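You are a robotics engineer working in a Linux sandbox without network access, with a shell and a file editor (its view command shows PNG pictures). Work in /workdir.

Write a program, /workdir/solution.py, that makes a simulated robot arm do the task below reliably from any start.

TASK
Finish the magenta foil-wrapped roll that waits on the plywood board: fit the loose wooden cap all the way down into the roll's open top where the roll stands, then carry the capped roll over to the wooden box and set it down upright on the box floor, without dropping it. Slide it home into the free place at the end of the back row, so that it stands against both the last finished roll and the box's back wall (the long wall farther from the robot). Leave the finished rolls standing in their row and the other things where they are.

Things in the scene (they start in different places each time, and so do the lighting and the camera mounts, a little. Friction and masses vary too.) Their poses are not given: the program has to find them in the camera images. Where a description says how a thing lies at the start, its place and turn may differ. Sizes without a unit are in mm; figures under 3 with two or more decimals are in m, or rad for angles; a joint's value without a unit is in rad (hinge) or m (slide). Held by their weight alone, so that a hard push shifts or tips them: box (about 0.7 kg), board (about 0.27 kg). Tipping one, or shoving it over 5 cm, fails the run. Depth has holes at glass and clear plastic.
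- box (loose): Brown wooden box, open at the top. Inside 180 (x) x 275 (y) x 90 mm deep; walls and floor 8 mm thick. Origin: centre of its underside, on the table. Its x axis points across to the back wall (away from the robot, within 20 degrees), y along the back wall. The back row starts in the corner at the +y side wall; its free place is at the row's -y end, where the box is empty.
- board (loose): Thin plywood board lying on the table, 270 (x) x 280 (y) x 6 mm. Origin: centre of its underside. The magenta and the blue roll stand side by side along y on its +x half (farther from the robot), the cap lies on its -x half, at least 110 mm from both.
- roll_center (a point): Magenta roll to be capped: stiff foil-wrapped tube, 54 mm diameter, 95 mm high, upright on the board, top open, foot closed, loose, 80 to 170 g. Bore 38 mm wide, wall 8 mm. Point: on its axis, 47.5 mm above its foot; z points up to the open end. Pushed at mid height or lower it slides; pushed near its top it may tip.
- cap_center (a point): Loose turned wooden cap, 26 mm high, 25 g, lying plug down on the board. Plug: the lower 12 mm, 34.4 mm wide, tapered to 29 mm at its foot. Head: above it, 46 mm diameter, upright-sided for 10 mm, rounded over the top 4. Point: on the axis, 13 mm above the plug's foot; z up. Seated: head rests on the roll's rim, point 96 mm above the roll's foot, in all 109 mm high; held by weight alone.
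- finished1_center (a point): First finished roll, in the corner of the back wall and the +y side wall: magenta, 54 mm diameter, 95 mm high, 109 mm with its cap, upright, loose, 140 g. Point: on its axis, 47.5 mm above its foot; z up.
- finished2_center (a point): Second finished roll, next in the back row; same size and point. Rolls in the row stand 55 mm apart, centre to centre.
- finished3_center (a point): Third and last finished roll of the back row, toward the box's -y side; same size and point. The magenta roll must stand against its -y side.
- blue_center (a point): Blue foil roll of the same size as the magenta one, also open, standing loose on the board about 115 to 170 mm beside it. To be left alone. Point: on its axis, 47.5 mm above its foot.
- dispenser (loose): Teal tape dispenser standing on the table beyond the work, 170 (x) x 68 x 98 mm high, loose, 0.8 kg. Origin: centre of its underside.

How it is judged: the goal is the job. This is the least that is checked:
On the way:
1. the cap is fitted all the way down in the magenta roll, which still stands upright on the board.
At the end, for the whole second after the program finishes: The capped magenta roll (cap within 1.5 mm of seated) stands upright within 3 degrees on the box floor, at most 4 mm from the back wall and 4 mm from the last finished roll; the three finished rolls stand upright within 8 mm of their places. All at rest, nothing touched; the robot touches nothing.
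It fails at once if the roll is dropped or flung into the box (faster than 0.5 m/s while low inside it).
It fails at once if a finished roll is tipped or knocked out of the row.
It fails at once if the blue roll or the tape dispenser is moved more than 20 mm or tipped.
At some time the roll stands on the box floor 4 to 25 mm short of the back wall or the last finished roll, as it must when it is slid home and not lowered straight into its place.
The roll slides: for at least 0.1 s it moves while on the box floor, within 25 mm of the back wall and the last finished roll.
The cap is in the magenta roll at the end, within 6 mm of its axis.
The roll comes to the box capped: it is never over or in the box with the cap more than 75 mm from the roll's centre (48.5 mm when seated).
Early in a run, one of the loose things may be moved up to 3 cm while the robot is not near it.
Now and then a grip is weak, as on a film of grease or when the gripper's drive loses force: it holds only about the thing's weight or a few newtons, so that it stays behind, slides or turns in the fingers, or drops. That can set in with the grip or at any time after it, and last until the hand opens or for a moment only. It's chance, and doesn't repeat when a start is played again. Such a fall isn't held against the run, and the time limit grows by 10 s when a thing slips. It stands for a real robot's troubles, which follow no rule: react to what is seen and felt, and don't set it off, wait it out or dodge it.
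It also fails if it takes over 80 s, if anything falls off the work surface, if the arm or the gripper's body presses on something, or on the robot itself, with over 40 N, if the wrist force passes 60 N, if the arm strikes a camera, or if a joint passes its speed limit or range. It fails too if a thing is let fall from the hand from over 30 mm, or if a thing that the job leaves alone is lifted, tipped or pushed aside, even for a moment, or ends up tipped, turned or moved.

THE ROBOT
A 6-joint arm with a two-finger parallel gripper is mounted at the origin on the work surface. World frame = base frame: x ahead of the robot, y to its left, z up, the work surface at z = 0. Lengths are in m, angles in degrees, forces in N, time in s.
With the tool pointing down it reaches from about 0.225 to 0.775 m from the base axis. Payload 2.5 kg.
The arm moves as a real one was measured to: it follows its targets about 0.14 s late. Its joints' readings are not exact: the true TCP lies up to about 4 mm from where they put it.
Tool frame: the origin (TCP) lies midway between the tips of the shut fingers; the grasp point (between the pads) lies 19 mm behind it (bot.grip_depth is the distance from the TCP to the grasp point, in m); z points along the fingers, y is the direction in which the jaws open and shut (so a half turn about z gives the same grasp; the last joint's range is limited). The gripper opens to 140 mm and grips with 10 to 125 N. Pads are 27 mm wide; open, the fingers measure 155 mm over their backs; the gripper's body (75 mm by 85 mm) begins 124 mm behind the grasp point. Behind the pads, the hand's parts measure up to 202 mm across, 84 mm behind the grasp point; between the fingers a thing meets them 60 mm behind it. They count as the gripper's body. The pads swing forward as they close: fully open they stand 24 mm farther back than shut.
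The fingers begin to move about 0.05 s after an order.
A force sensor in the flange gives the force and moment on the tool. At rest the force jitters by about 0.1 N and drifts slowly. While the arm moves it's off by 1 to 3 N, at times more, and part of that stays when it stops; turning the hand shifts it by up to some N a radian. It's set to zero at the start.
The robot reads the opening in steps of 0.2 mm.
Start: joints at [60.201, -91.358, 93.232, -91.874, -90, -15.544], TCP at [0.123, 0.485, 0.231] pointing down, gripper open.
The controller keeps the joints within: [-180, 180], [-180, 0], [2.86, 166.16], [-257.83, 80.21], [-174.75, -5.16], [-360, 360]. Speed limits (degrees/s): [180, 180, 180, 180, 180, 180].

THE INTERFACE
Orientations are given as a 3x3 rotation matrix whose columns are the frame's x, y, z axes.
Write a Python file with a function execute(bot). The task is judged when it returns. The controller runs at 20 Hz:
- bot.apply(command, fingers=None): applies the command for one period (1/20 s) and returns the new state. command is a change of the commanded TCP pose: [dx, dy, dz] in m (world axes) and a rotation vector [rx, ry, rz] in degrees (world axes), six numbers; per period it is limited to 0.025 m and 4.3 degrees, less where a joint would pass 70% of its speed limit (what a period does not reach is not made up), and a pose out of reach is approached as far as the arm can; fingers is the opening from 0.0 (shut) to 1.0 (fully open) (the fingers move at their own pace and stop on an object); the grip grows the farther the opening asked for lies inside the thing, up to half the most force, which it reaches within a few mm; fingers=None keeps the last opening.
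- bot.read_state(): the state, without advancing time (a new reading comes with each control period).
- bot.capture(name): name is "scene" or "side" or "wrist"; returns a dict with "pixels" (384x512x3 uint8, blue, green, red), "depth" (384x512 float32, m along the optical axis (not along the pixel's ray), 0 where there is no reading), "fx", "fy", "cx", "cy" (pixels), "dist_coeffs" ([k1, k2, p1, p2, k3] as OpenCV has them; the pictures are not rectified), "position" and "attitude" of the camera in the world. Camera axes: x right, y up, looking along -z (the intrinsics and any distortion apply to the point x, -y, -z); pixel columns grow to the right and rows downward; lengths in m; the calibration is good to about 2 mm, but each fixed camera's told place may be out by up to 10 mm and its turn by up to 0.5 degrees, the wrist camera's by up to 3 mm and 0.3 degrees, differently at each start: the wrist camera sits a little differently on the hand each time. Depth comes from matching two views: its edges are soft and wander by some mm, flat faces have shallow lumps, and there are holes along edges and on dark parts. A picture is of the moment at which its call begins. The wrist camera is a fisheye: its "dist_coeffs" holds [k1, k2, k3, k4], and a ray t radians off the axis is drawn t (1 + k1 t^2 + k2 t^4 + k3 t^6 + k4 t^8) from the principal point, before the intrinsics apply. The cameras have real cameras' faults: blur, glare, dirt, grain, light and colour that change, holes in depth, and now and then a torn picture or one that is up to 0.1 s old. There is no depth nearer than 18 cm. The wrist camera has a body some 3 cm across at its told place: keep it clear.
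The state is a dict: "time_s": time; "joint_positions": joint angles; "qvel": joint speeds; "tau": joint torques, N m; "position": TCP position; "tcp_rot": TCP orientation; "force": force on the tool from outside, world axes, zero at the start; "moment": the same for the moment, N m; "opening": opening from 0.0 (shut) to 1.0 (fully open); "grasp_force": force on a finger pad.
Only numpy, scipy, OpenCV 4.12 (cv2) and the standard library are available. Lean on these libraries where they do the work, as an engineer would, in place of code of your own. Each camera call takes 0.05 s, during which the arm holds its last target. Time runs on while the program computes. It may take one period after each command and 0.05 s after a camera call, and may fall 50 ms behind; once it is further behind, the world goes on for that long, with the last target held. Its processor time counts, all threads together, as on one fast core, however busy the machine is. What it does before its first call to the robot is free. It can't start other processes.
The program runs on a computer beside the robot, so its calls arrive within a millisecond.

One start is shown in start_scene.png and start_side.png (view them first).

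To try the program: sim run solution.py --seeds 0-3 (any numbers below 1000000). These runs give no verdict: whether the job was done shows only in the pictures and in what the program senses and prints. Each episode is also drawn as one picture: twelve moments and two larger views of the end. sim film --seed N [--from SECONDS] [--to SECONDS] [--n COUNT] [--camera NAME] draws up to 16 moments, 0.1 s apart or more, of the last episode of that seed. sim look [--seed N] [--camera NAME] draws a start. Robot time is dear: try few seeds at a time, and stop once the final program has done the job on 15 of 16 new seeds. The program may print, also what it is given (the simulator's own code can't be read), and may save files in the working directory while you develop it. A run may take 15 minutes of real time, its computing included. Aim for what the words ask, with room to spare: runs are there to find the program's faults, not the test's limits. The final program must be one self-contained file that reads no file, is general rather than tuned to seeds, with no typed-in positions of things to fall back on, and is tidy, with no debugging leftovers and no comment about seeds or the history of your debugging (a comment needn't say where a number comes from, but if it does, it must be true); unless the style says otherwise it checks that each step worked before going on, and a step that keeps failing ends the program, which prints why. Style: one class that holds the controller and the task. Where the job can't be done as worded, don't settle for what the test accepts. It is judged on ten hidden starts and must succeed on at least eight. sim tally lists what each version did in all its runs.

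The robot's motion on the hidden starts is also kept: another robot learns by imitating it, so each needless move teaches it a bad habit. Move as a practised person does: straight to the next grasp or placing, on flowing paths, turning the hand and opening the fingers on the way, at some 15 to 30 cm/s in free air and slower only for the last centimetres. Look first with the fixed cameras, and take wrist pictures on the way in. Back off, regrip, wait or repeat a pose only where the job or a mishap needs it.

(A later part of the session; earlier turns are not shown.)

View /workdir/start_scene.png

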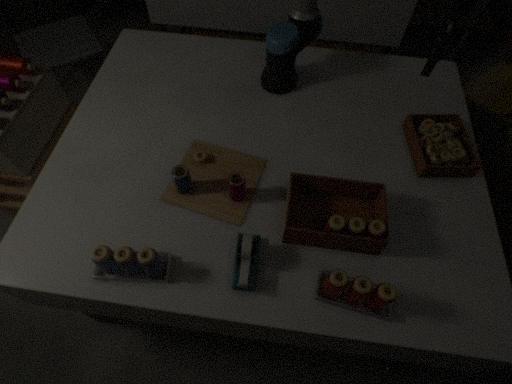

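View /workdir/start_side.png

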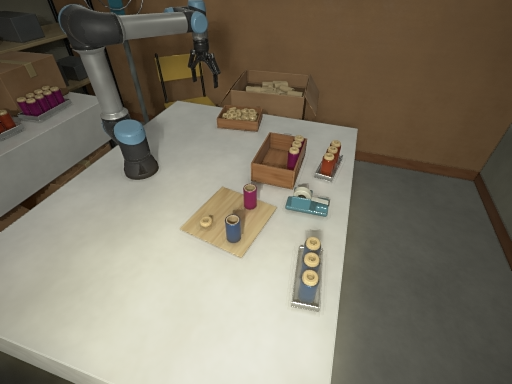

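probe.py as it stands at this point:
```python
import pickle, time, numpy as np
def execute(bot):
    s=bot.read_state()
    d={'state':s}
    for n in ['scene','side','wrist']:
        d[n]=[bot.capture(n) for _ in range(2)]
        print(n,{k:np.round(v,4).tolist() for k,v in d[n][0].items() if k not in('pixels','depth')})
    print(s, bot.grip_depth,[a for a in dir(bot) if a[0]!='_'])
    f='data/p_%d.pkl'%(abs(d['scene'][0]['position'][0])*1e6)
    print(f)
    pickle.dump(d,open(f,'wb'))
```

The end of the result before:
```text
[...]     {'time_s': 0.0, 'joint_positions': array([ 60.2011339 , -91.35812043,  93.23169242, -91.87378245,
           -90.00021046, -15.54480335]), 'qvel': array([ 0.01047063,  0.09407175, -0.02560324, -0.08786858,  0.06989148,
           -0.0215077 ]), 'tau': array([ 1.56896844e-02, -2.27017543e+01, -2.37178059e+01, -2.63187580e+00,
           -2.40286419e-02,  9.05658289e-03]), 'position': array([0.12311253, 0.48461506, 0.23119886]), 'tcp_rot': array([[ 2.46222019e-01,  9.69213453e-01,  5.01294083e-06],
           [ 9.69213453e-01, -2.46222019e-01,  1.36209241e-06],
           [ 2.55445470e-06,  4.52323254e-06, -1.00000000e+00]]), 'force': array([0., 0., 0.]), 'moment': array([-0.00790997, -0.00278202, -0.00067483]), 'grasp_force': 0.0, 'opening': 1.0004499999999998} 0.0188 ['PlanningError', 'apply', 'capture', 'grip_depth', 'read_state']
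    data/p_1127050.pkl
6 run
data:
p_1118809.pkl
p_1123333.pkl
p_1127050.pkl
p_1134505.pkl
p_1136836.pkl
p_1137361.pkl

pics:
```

```bash
cd /workdir; cat > v.py <<'E'
import pickle,glob,cv2,numpy as np
def cloud(c):
    K=np.array([[c['fx'],0,c['cx']],[0,c['fy'],c['cy']],[0,0,1]])
    u,v=np.meshgrid(np.arange(512.),np.arange(384.));p=np.stack([u,v],-1).reshape(-1,1,2)
    D=np.array(c['dist_coeffs'],float)
    n=(cv2.fisheye.undistortPoints(p,K,D) if len(D)==4 else cv2.undistortPoints(p,K,D)).reshape(384,512,2)
    r=np.dstack([n[...,0],-n[...,1],-np.ones((384,512))])
    return (r*c['depth'][...,None])@np.array(c['attitude']).T+c['position']
def top(c,res=.002):
    P=cloud(c);m=c['depth']>0;P=P[m];C=c['pixels'][m]
    i=((0.9-P[:,0])/res).astype(int);j=((0.6-P[:,1])/res).astype(int)
    H,W=int(.768/res),int(1.2/res)
    k=(i>=0)&(i<H)&(j>=0)&(j<W)&(P[:,2]<.2);o=np.argsort(P[k,2])
    im=np.zeros((H,W),np.uint8);im[i[k][o],j[k][o]]=np.clip((P[k,2][o]+.02)/.14*255,1,255)
    return cv2.applyColorMap(cv2.dilate(im,np.ones((2,2))),cv2.COLORMAP_TURBO)
if __name__=='__main__':
  fs=sorted(glob.glob('data/p_*'))
  for n in['scene','side']:
    rows=[]
    for f in fs[:4]:
        c=pickle.load(open(f,'rb'))[n][0];P=cloud(c)
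        h=cv2.applyColorMap(np.clip((P[...,2]+.02)/.14*255,0,255).astype(np.uint8),cv2.COLORMAP_TURBO);h[c['depth']==0]=0
        rows.append(np.hstack([c['pixels'],h,top(c)]))
    cv2.imwrite(f'pics/{n}.png',np.vstack(rows))
  c=pickle.load(open(fs[0],'rb'))['wrist'][0];P=cloud(c)
  h=cv2.applyColorMap(np.clip((P[...,2]+.02)/.14*255,0,255).astype(np.uint8),cv2.COLORMAP_TURBO);h[c['depth']==0]=0
  cv2.imwrite('pics/wrist.png',cv2.resize(np.hstack([c['pixels'],h]),None,fx=1.6,fy=1.6))
E
python3 v.py
```

View /workdir/pics/scene.png

View /workdir/pics/side.png

View /workdir/pics/wrist.png

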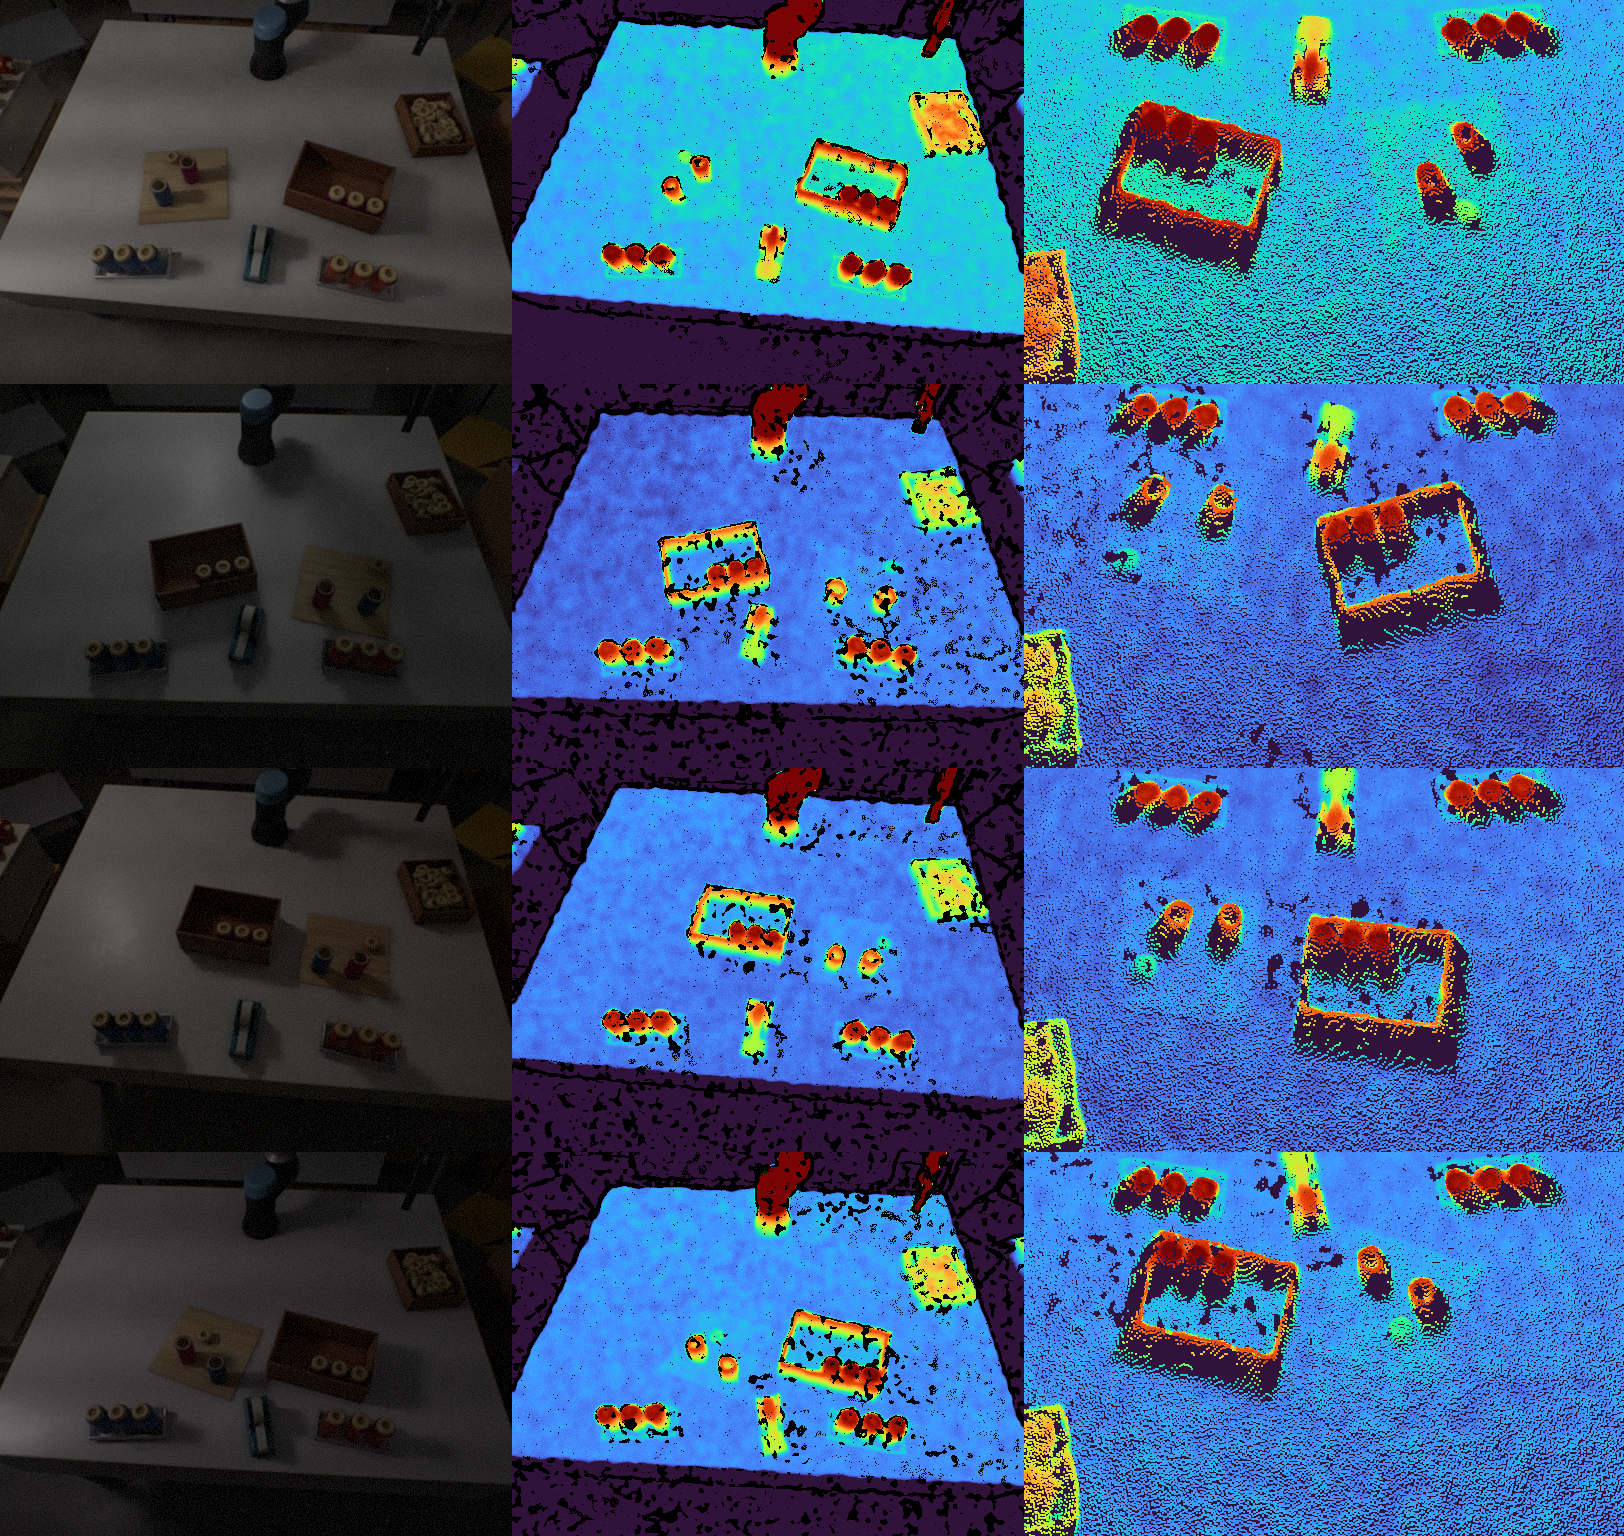

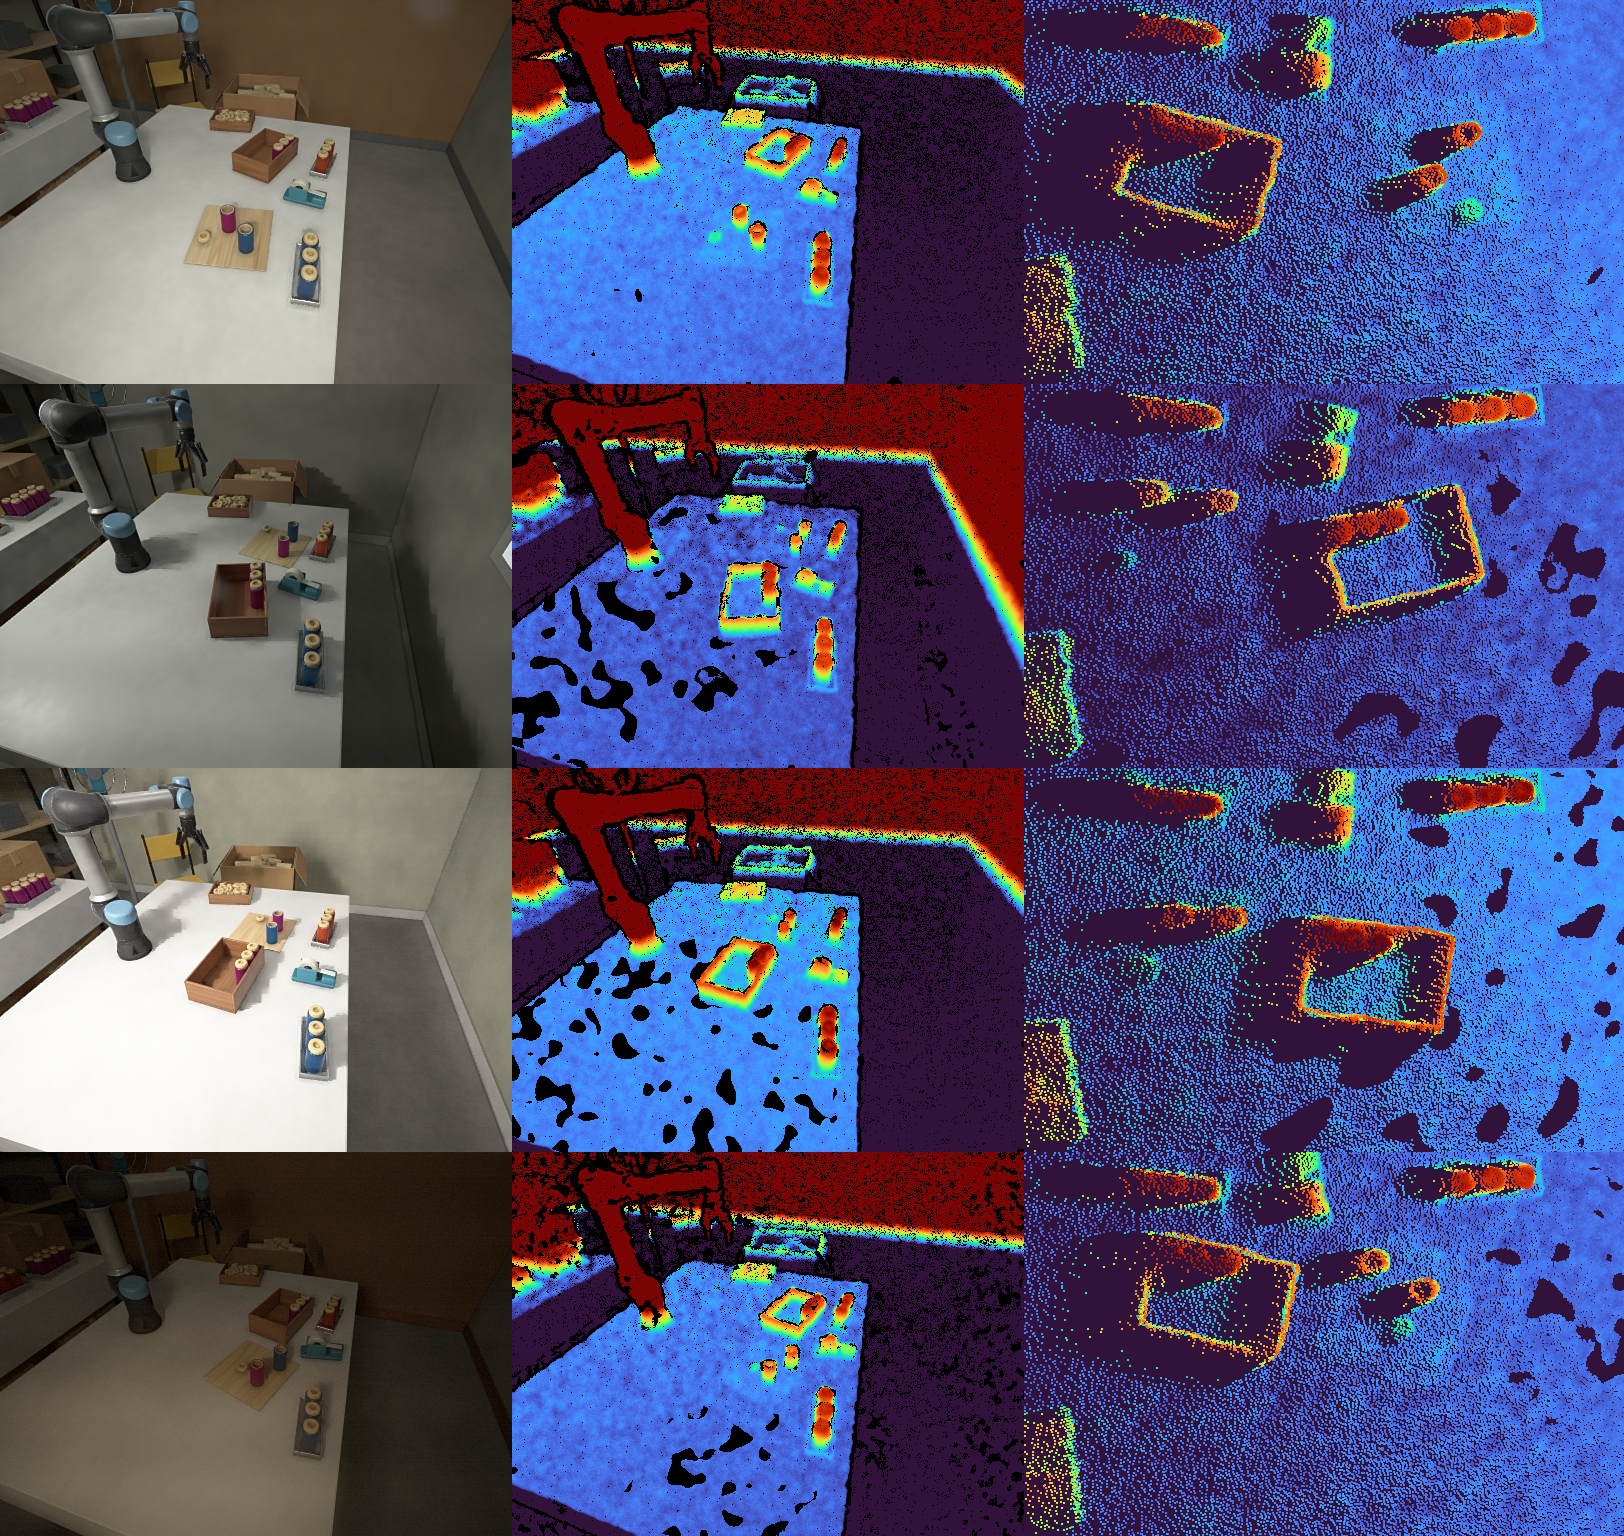

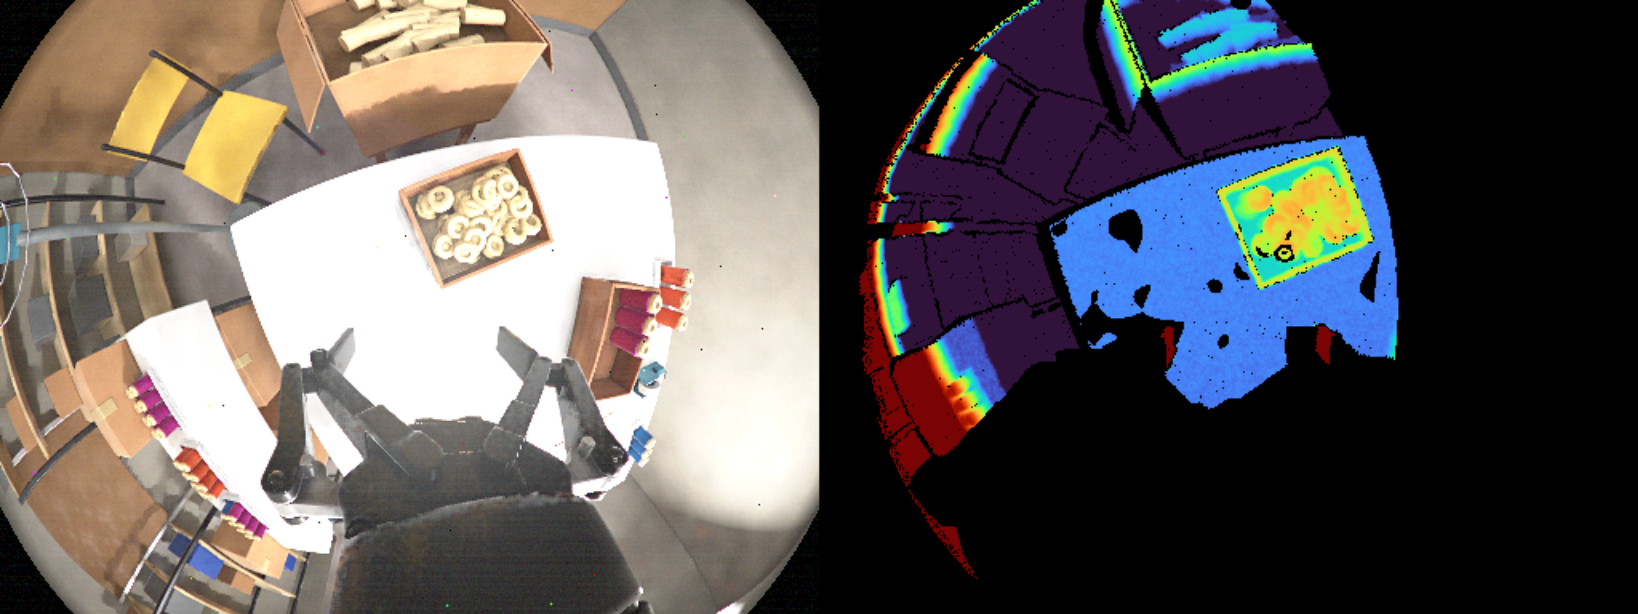

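```bash
cd /workdir; cat > base.py <<'E'
import cv2
import numpy as np
from scipy.spatial.transform import Rotation

PERIOD = 0.05
class B:
    @staticmethod
    def project(shot, points):
        local = (points - shot["position"]) @ np.asarray(shot["attitude"])
        x, y, depth = local[..., 0], -local[..., 1], np.maximum(-local[..., 2], 1e-3)
        r = np.maximum(np.hypot(x, y) / depth, 1e-9)
        k = shot["dist_coeffs"]
        if len(k) == 4:
            t = np.arctan(r)
            gain = t * np.polyval([*k[::-1], 1], t * t) / r
        else:
            gain = np.polyval([k[4], k[1], k[0], 1], r * r)
        u = shot["cx"] + shot["fx"] * gain * x / depth
        v = shot["cy"] + shot["fy"] * gain * y / depth
        return u.astype(np.float32), v.astype(np.float32), depth

    def sample(self, shot, points):
        u, v, depth = self.project(shot, points)
        colour = cv2.remap(shot["pixels"], u, v, cv2.INTER_LINEAR).astype(np.float32)
        seen = cv2.remap(shot["depth"], u, v, cv2.INTER_NEAREST)
        reach = np.where(seen > 0, seen / depth, np.nan)
        return colour, shot["position"] + (points - shot["position"]) * reach[..., None]

    @staticmethod
    def grid(centre, half, step, z):
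        nx, ny = np.round(np.broadcast_to(half, 2) / step).astype(int)
        x, y = np.mgrid[-nx:nx + 1, -ny:ny + 1] * step
        return np.dstack([x + centre[0], y + centre[1], np.full(x.shape, z)])

    def level(self, shot):
        hits = self.sample(shot, self.grid((0.5, 0), (0.35, 0.55), 0.015, 0.0))[1].reshape(-1, 3)
        hits = hits[np.abs(hits[:, 2]) < 0.035]
        rows = np.c_[hits[:, :2] - shot["position"][:2], np.ones(len(hits))]
        keep = np.ones(len(hits), bool)
        for band in (0.01, 0.005, 0.003, 0.003):
            plane = np.linalg.lstsq(rows[keep], hits[keep, 2], rcond=None)[0]
            keep = np.abs(rows @ plane - hits[:, 2]) < band
        turn = Rotation.from_rotvec([-plane[1], plane[0], 0]).as_matrix()
        return dict(shot, attitude=turn @ shot["attitude"], position=shot["position"] - np.array([0, 0, plane[2]]))

    def disc_scores(self, shot, grid, radius, band=0.009):
        step = grid[1, 0, 0] - grid[0, 0, 0]
        rise = self.sample(shot, grid)[1][..., 2] - grid[..., 2]
        level, below = (np.abs(rise) < band).astype(np.float32), (rise < -band).astype(np.float32)
        above = (rise > band).astype(np.float32)
        r = np.linalg.norm(self.grid((0, 0), radius + 0.025, step, 0), axis=2)
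        top, around = (r < radius).astype(np.float32), ((r > radius + 0.01) & (r < radius + 0.025)).astype(np.float32)
        return cv2.filter2D(level - 0.3*(below+above), -1, top / top.sum()) - cv2.filter2D(2 * level+0.3*above, -1, around / around.sum())

    def find_box(self, shots):
        step=0.005
        grid = self.grid((0.5, 0), (0.35, 0.55), step, 0.094)
        rim = sum((np.abs(self.sample(s, grid)[1][..., 2] - 0.102) < 0.024).astype(np.float32) for s in shots)/len(shots)
        cells = self.grid((0, 0), (0.175,0.2), step, 0)
        best=(-1,)
        for yaw in np.radians(np.arange(-24, 25, 2)):
            local = cells @ Rotation.from_euler("z", yaw).as_matrix()
            out = np.maximum(np.abs(local[..., 0]) - 0.094, np.abs(local[..., 1]) - 0.1415)
            on, off = np.abs(out) < 0.006, np.abs(out-0.022) < 0.006
            score = cv2.filter2D(rim, -1, (on/on.sum()-off/off.sum()).astype(np.float32))
            i = np.unravel_index(score.argmax(), score.shape)
            if score[i]>best[0]: best=(score[i],grid[i][:2],yaw)
        return best

    def tint(self, shots, xy):
        out=[]
        for s in shots:
            colour, hits = self.sample(s, self.grid(xy, 0.05, 0.004, 0.055))
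            side = (np.linalg.norm(hits[..., :2] - xy, axis=2) < 0.04) & (np.abs(hits[..., 2] - 0.05) < 0.03)
            out.append(colour[side])
        out=np.vstack(out)
        if len(out)<10: return 0
        b,g,r=np.median(out,axis=0)
        return (r-g)/(r+g+b+1),(b-g)/(r+g+b+1)

    def peaks(self, score, grid, floor):
        top = (score == cv2.dilate(score, np.ones((15, 15)))) & (score > floor)
        order = np.argsort(-score[top])
        return list(zip(score[top][order], grid[top][order,:2]))

    def survey(self, shots, verbose=False):
        shots=[self.level(s) for s in shots]
        box=self.find_box(shots)
        g=self.grid((0.5, 0), (0.35, 0.55), 0.004, 0.095)
        rolls=[(s,p,self.tint(shots,p)) for s,p in self.peaks(sum(self.disc_scores(s,g,0.027,0.014) for s in shots)/2,g,0.1)]
        roll=max(rolls,key=lambda r:r[2][0])[1]
        g=self.grid(roll, 0.3, 0.004, 0.028)
        caps=self.peaks(sum(self.disc_scores(s,g,0.021) for s in shots)/2,g,0.0)
        if verbose:
            print('box',box)
            for r in rolls: print('  roll',np.round(np.r_[r],3))
            for r in caps[:3]: print('  cap',np.round(np.r_[r],3))
        return box,roll,caps[0][1]
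if __name__=='__main__':
    import glob,pickle,time
    cv2.setNumThreads(1)
    for f in sorted(glob.glob('data/p_*')):
        d=pickle.load(open(f,'rb'));t=time.time()
        B().survey([d['scene'][0],d['side'][0]],True);print(time.time()-t)
E
python3 base.py
```

```text
box (np.float32(0.64503056), array([0.575, 0.235]), np.float64(-0.3141592653589793))
  roll [ 0.76   0.848 -0.268 -0.009  0.06 ]
  roll [ 0.556  0.556 -0.22   0.349  0.127]
  roll [ 0.516  0.64  -0.288 -0.116  0.   ]
  roll [ 0.438  0.848 -0.344 -0.053  0.095]
  roll [ 0.426  0.768  0.012 -0.156  0.029]
  roll [ 0.424  0.848  0.36   0.253 -0.057]
  roll [ 0.404  0.848  0.224  0.311 -0.097]
  roll [ 0.368  0.848  0.296  0.233 -0.044]
  roll [0.175 0.64  0.204 0.299 0.049]
  roll [ 0.158  0.848 -0.408 -0.099  0.057]
  roll [ 0.127  0.672  0.336  0.116 -0.097]
  cap [ 0.817  0.484 -0.296]
0.09589433670043945
box (np.float32(0.5252482), array([ 0.575, -0.16 ]), np.float64(0.2792526803190927))
  roll [ 0.644  0.848 -0.272 -0.096  0.164]
  roll [0.602 0.668 0.196 0.366 0.193]
  roll [ 0.509  0.752 -0.02  -0.157  0.   ]
  roll [ 0.508  0.688  0.328 -0.158  0.109]
  roll [ 0.372  0.848  0.224  0.32  -0.102]
  roll [ 0.212  0.848  0.3    0.253 -0.036]
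  roll [ 0.209  0.848 -0.396 -0.153  0.117]
  roll [ 0.208  0.848  0.36   0.255 -0.043]
  roll [ 0.204  0.848 -0.344 -0.056  0.111]
  roll [ 0.131  0.656 -0.152  0.529  0.059]
Traceback (most recent call last):
  File "/workdir/base.py", line 104, in <module>
    B().survey([d['scene'][0],d['side'][0]],True);print(time.time()-t)
    ~~~~~~~~~~^^^^^^^^^^^^^^^^^^^^^^^^^^^^^^^^^^^
  File "/workdir/base.py", line 98, in survey
    return box,roll,caps[0][1]
                    ~~~~^^^
IndexError: list index out of range
```

```bash
cd /workdir; cat > t.py <<'E'
from base import *
import glob,pickle
b=B();rows=[]
for f in sorted(glob.glob('data/p_*')):
    d=pickle.load(open(f,'rb'));shots=[b.level(d[n][0]) for n in('scene','side')]
    box=b.find_box(shots)
    g=b.grid((0.57,-0.24*np.sign(box[1][1])),0.2,0.002,0.028)
    r=[]
    for s in shots:
        c,h=b.sample(s,g);z=cv2.applyColorMap(np.clip(np.nan_to_num(h[...,2])/.04*255,0,255).astype(np.uint8),cv2.COLORMAP_TURBO);z[np.isnan(h[...,2])]=0
        r+=[np.clip(c*150/c.mean(),0,255).astype(np.uint8),z]
    rows.append(np.vstack(r))
cv2.imwrite('pics/t.png',cv2.resize(np.hstack(rows),None,fx=1.4,fy=1.4))
E
python3 t.py
```

View /workdir/pics/t.png

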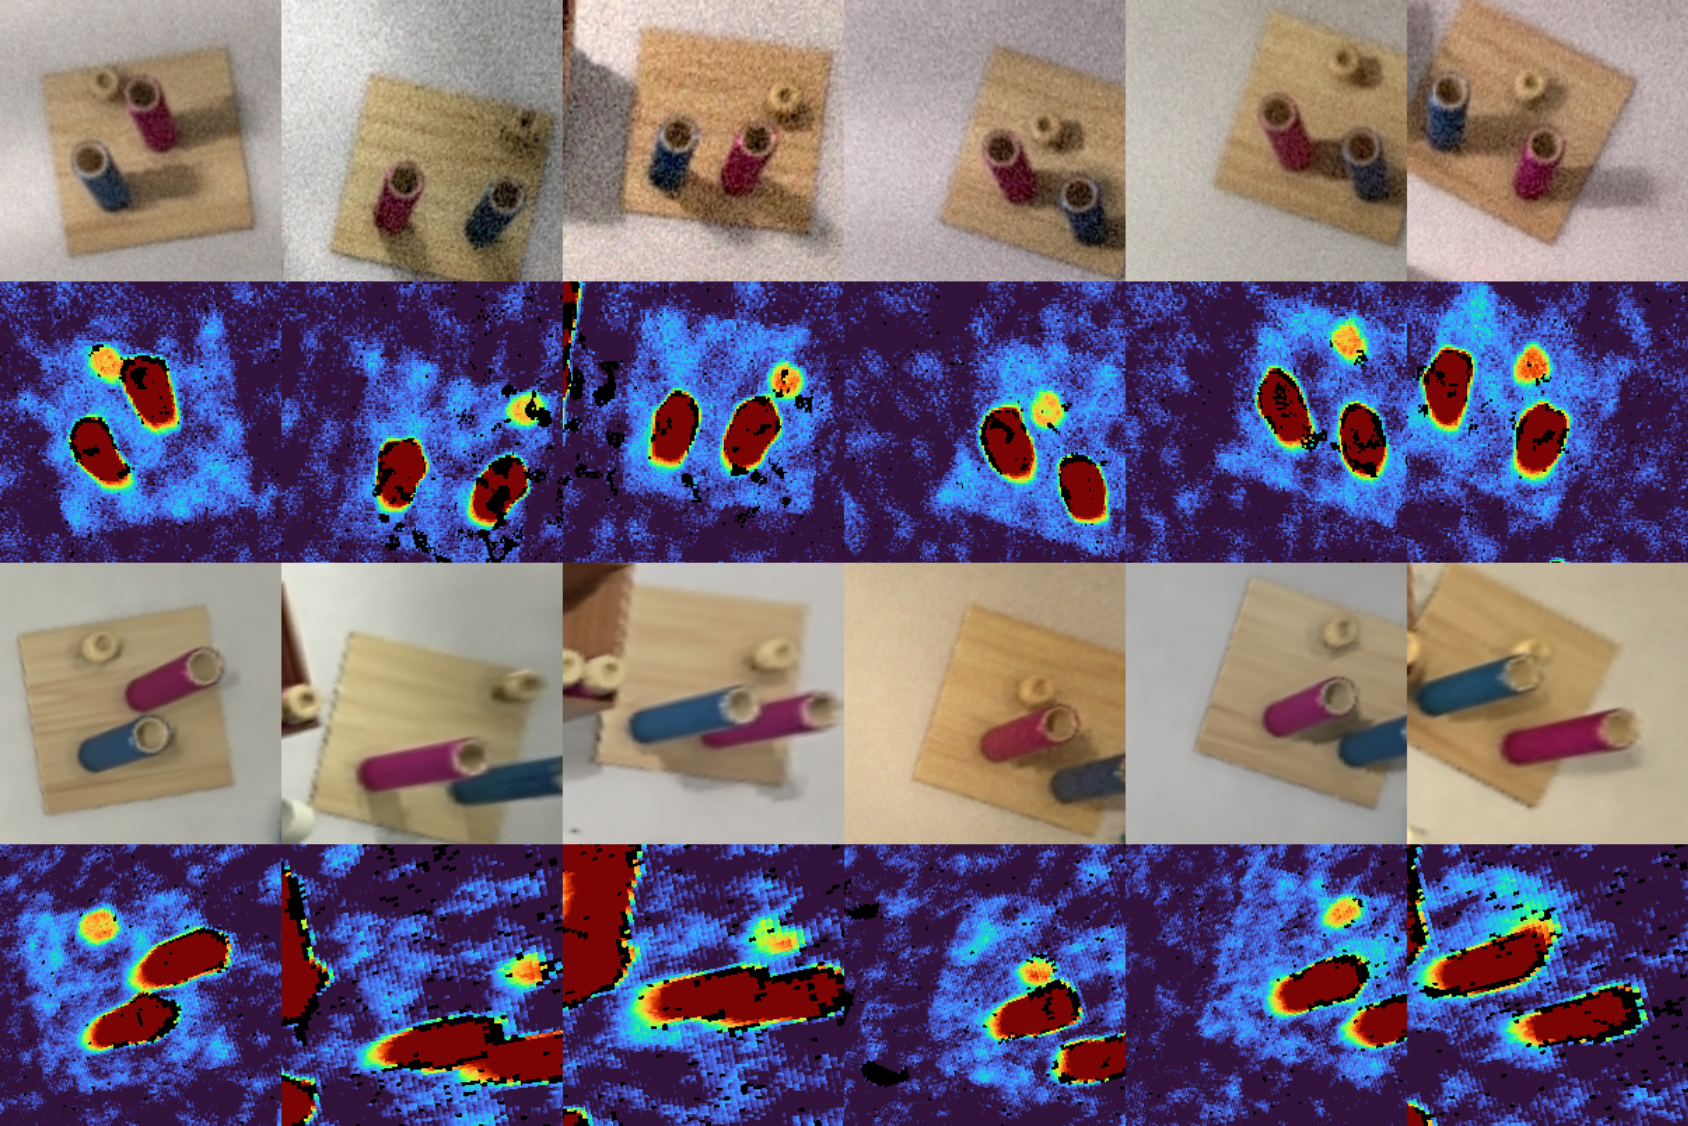

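```bash
cd /workdir; python3 - <<'E'
s=open('base.py').read()
a=s.index("        above = (rise > band)");b=s.index("    def find_box")
s=s[:a]+'''        r = np.linalg.norm(self.grid((0, 0), radius + 0.025, step, 0), axis=2)
        top, around = (r < radius).astype(np.float32), ((r > radius + 0.01) & (r < radius + 0.025)).astype(np.float32)
        def share(k):
            return cv2.filter2D(level, -1, k / k.sum())/(0.2+cv2.filter2D(level+below, -1, k / k.sum()))
        return share(top)-1.5*share(around)

'''+s[b:]
s=s.replace("def disc_scores(self, shot,","def disc_scores(self, shots,").replace("rise = self.sample(shot, grid)[1][..., 2] - grid[..., 2]","rise = np.array([self.sample(shot, grid)[1][..., 2] for shot in shots]) - grid[..., 2]")
s=s.replace("(np.abs(rise) < band).astype(np.float32), (rise < -band).astype(np.float32)","(np.abs(rise) < band).mean(0), (rise < -band).mean(0)")
s=s.replace("sum(self.disc_scores(s,g,0.027,0.014) for s in shots)/2","self.disc_scores(shots,g,0.027,0.014)").replace("sum(self.disc_scores(s,g,0.021) for s in shots)/2","self.disc_scores(shots,g,0.021)")
s=s.replace("roll=max(rolls,key=lambda r:r[2][0])[1]","rolls=[r for r in rolls if np.linalg.norm(r[1]-box[1])>.18]\n        roll=max(rolls,key=lambda r:min(r[2][0],r[2][0]+2*r[2][1]))[1]")
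open('base.py','w').write(s)
E
python3 base.py | grep -v roll
cat > harness.txt <<'E'

import pickle as _pk
class _Rec:
    def __init__(s,b): s.b=b; s.grip_depth=b.grip_depth; s.shots=[]; s.states=[]
    def read_state(s): return s.b.read_state()
    def apply(s,c,fingers=None):
        r=s.b.apply(c,fingers); s.states.append(dict(r,cmd=np.array(c),fingers=fingers)); return r
    def capture(s,n):
        st=s.b.read_state(); c=s.b.capture(n); s.shots.append(dict(c,name=n,state=st)); return c
_ex=execute
def execute(bot):
    r=_Rec(bot)
    try: _ex(r)
    finally:
        f='data/r_%d.pkl'%(abs(r.shots[0]['position'][0])*1e6); print(f)
        _pk.dump((r.shots,r.states),open(f,'wb'))
E
sed '/^if __name__/,$d' base.py > probe.py; cat >> probe.py <<'E'
    def pose(self,yaw): return Rotation.from_euler('z',yaw)*Rotation.from_euler('x',np.pi)
    def go(self,p,yaw,w=None,T=None):
        p=np.array(p);d=p-self.p;r=(self.pose(yaw)*self.R.inv()).as_rotvec(degrees=True)
        n=int((T or max(np.linalg.norm(d)/.18,np.linalg.norm(r)/40,.6))/.05)
        s=np.diff((1-np.cos(np.linspace(0,np.pi,n+1)))/2)
        for k in np.r_[s,np.zeros(6)]: st=self.bot.apply(np.r_[d,r]*k,None if w is None else w/.14)
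        self.p=p;self.R=self.pose(yaw);print(st['time_s'],st['position']-p,st['force'],st['opening']*140,st['grasp_force'])
        return self.bot.capture('wrist')
    def fine(self,s,xy,z,r):
        g=self.grid(xy,.1,.002,z);q=self.peaks(self.disc_scores([s],g,r),g,-1)[0][1]
        g=self.grid(q,.035,.001,z);h=self.sample(s,g)[1];m=np.abs(h[...,2]-z)<.008
        print(xy,q,h[m].mean(0));return g[m].mean(0)[:2]
def execute(bot):
    np.set_printoptions(precision=4,suppress=True)
    b=B();b.bot=bot;s=bot.read_state();b.p=s['position'];b.R=Rotation.from_matrix(s['tcp_rot'])
    box,roll,cap=b.survey([bot.capture('scene'),bot.capture('side')])
    yaw=0.5
    b.go([*cap,.17],yaw,.08)
    s=b.go([*cap,.07],yaw);cap=b.fine(s,cap,.03,.022)
    b.go([*cap,.018],yaw);b.go([*cap,.018],yaw,.04);b.go([*cap,.14],yaw)
    s=b.go([roll[0]-.05,roll[1]-.03,.14],yaw);roll=b.fine(s,roll,.1,.027)
    b.go([roll[0]-.025,roll[1]-.015,.14],yaw)
    b.go([*roll,.14],yaw);b.go([*roll,.12],yaw)
    b.go([*roll,.18],yaw)
    c=box[1]+Rotation.from_euler('z',box[2]).apply([.04,-.075,0])[:2]
    b.go([*c,.18],box[2]+.78);b.go([*c,.11],box[2]+.78)
E
cat harness.txt >> probe.py; sim run probe.py --seeds 0-1
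```

```text
box (np.float32(0.64503056), array([0.575, 0.235]), np.float64(-0.3141592653589793))
  cap [ 0.736  0.484 -0.296]
  cap [ 0.411  0.64  -0.292]
  cap [ 0.406  0.852 -0.404]
0.09391045570373535
box (np.float32(0.5252482), array([ 0.575, -0.16 ]), np.float64(0.2792526803190927))
  cap [0.749 0.552 0.388]
  cap [0.542 0.832 0.22 ]
  cap [0.541 0.668 0.196]
0.07622742652893066
box (np.float32(0.61775714), array([ 0.495, -0.11 ]), np.float64(-0.13962634015954636))
  cap [0.427 0.608 0.176]
  cap [0.426 0.824 0.22 ]
  cap [0.381 0.592 0.016]
0.07371068000793457
box (np.float32(0.57436717), array([0.615, 0.195]), np.float64(-0.24434609527920614))
  cap [ 0.631  0.552 -0.156]
  cap [0.513 0.516 0.1  ]
  cap [0.463 0.66  0.064]
0.0724802017211914
box (np.float32(0.5414482), array([0.545, 0.18 ]), np.float64(-0.20943951023931956))
  cap [ 0.681  0.46  -0.124]
  cap [ 0.518  0.632 -0.1  ]
  cap [ 0.44   0.584 -0.208]
0.07268929481506348
box (np.float32(0.7345133), array([ 0.475, -0.185]), np.float64(0.06981317007977318))
  cap [0.685 0.492 0.22 ]
  cap [0.648 0.632 0.216]
  cap [0.594 0.556 0.092]
0.07312965393066406
seed 0: ran (18.0 s)
  peaks (forces smoothed over 0.04 s; joint_speed as a share of its limit): {'wrist_N': 8.84, 'joint_speed': 0.29}
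  printed:
    5.15 [-0.  0. -0.] [ 2.8898 -1.9116 -0.4275] 80.03599999999999 0.0
    6.05 [-0.      0.      0.0002] [ 3.3368 -2.3888  0.2909] 80.03599999999999 0.0
    [ 0.488 -0.292] [ 0.484 -0.29 ] [ 0.4833 -0.2902  0.0323]
    6.95 [-0.      0.      0.0001] [ 3.0326 -1.9014  0.443 ] 80.03599999999999 0.0
    7.85 [ 0.0002 -0.0002  0.0005] [ 1.7825 -0.8645  7.1035] 42.074999999999996 54.813413515803404
    8.85 [ 0.     -0.     -0.0002] [ 3.6259 -2.1054 -0.9095] 42.074999999999996 54.550255505600944
    9.75 [-0.0001 -0.0001 -0.    ] [ 2.875  -3.3721 -0.3056] 42.074999999999996 54.55189375032205
    [ 0.556 -0.216] [ 0.548 -0.214] [ 0.5466 -0.2156  0.1019]
    10.65 [-0.0001 -0.     -0.    ] [ 3.3051 -2.1811 -0.1998] 42.074999999999996 54.551793132559396
    11.55 [-0.0001 -0.     -0.    ] [ 3.3419 -2.0177 -0.3982] 42.074999999999996 54.551861549844034
    12.45 [-0.  0.  0.] [ 2.9746 -2.0325  0.2699] 42.074999999999996 54.55083453794941
    13.35 [ 0.     -0.     -0.0001] [ 3.1415 -2.6863 -0.5853] 42.074999999999996 54.55048548406921
    15.75 [-0.     -0.0001 -0.    ] [ 4.1687 -2.7643 -0.7385] 42.074999999999996 54.55098697333597
    16.65 [-0.0001 -0.      0.0001] [ 3.5218 -1.985  -0.0994] 42.074999999999996 54.55056495324243
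    data/r_1118809.pkl
seed 1: ran (16.8 s)
  peaks (forces smoothed over 0.04 s; joint_speed as a share of its limit): {'wrist_N': 6.1, 'joint_speed': 0.26}
  printed:
    2.85 [-0.0001  0.     -0.    ] [-2.9384 -0.035   0.0281] 80.03599999999999 0.0
    3.75 [-0.     -0.      0.0002] [-2.2697 -0.2339 -0.2546] 80.03599999999999 0.0
    [0.552 0.388] [0.542 0.398] [0.5412 0.3986 0.0309]
    4.65 [-0.     -0.      0.0001] [-2.6623 -1.0557  0.4857] 80.03599999999999 0.0
    5.55 [0.0002 0.0001 0.0005] [-3.6292 -1.0147  4.9156] 42.074999999999996 54.70306780189276
    6.55 [ 0.      0.     -0.0002] [-2.1377 -0.1911 -0.6413] 42.074999999999996 54.517616622615606
    8.25 [-0.      0.0001 -0.    ] [-2.7915  0.0189 -0.1689] 42.074999999999996 54.52282024780288
    [0.668 0.192] [0.662 0.21 ] [0.6615 0.2076 0.1012]
    9.15 [-0.0001 -0.0001 -0.0001] [-2.4491 -0.8349 -0.2652] 42.074999999999996 54.5225117309019
    10.05 [-0.0001 -0.     -0.0001] [-3.3805 -0.5032 -0.2971] 42.074999999999996 54.52253849012777
    10.95 [-0. -0. -0.] [-2.242  -0.2967  0.2811] 42.074999999999996 54.52262553619221
    11.85 [ 0.     -0.     -0.0001] [-2.7552 -0.8709 -0.6904] 42.074999999999996 54.51870043762028
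    14.55 [-0.      0.0001 -0.    ] [-1.0386  0.1998 -0.6114] 42.074999999999996 54.54441142268479
    15.45 [-0.      0.      0.0001] [-0.4407 -0.6882  0.0765] 42.074999999999996 54.5436797873117
    data/r_1123333.pkl
seed 0 drawn, picture: /workdir/pics/film_8_0.png
seed 1 drawn, picture: /workdir/pics/film_8_1.png
2 run
```

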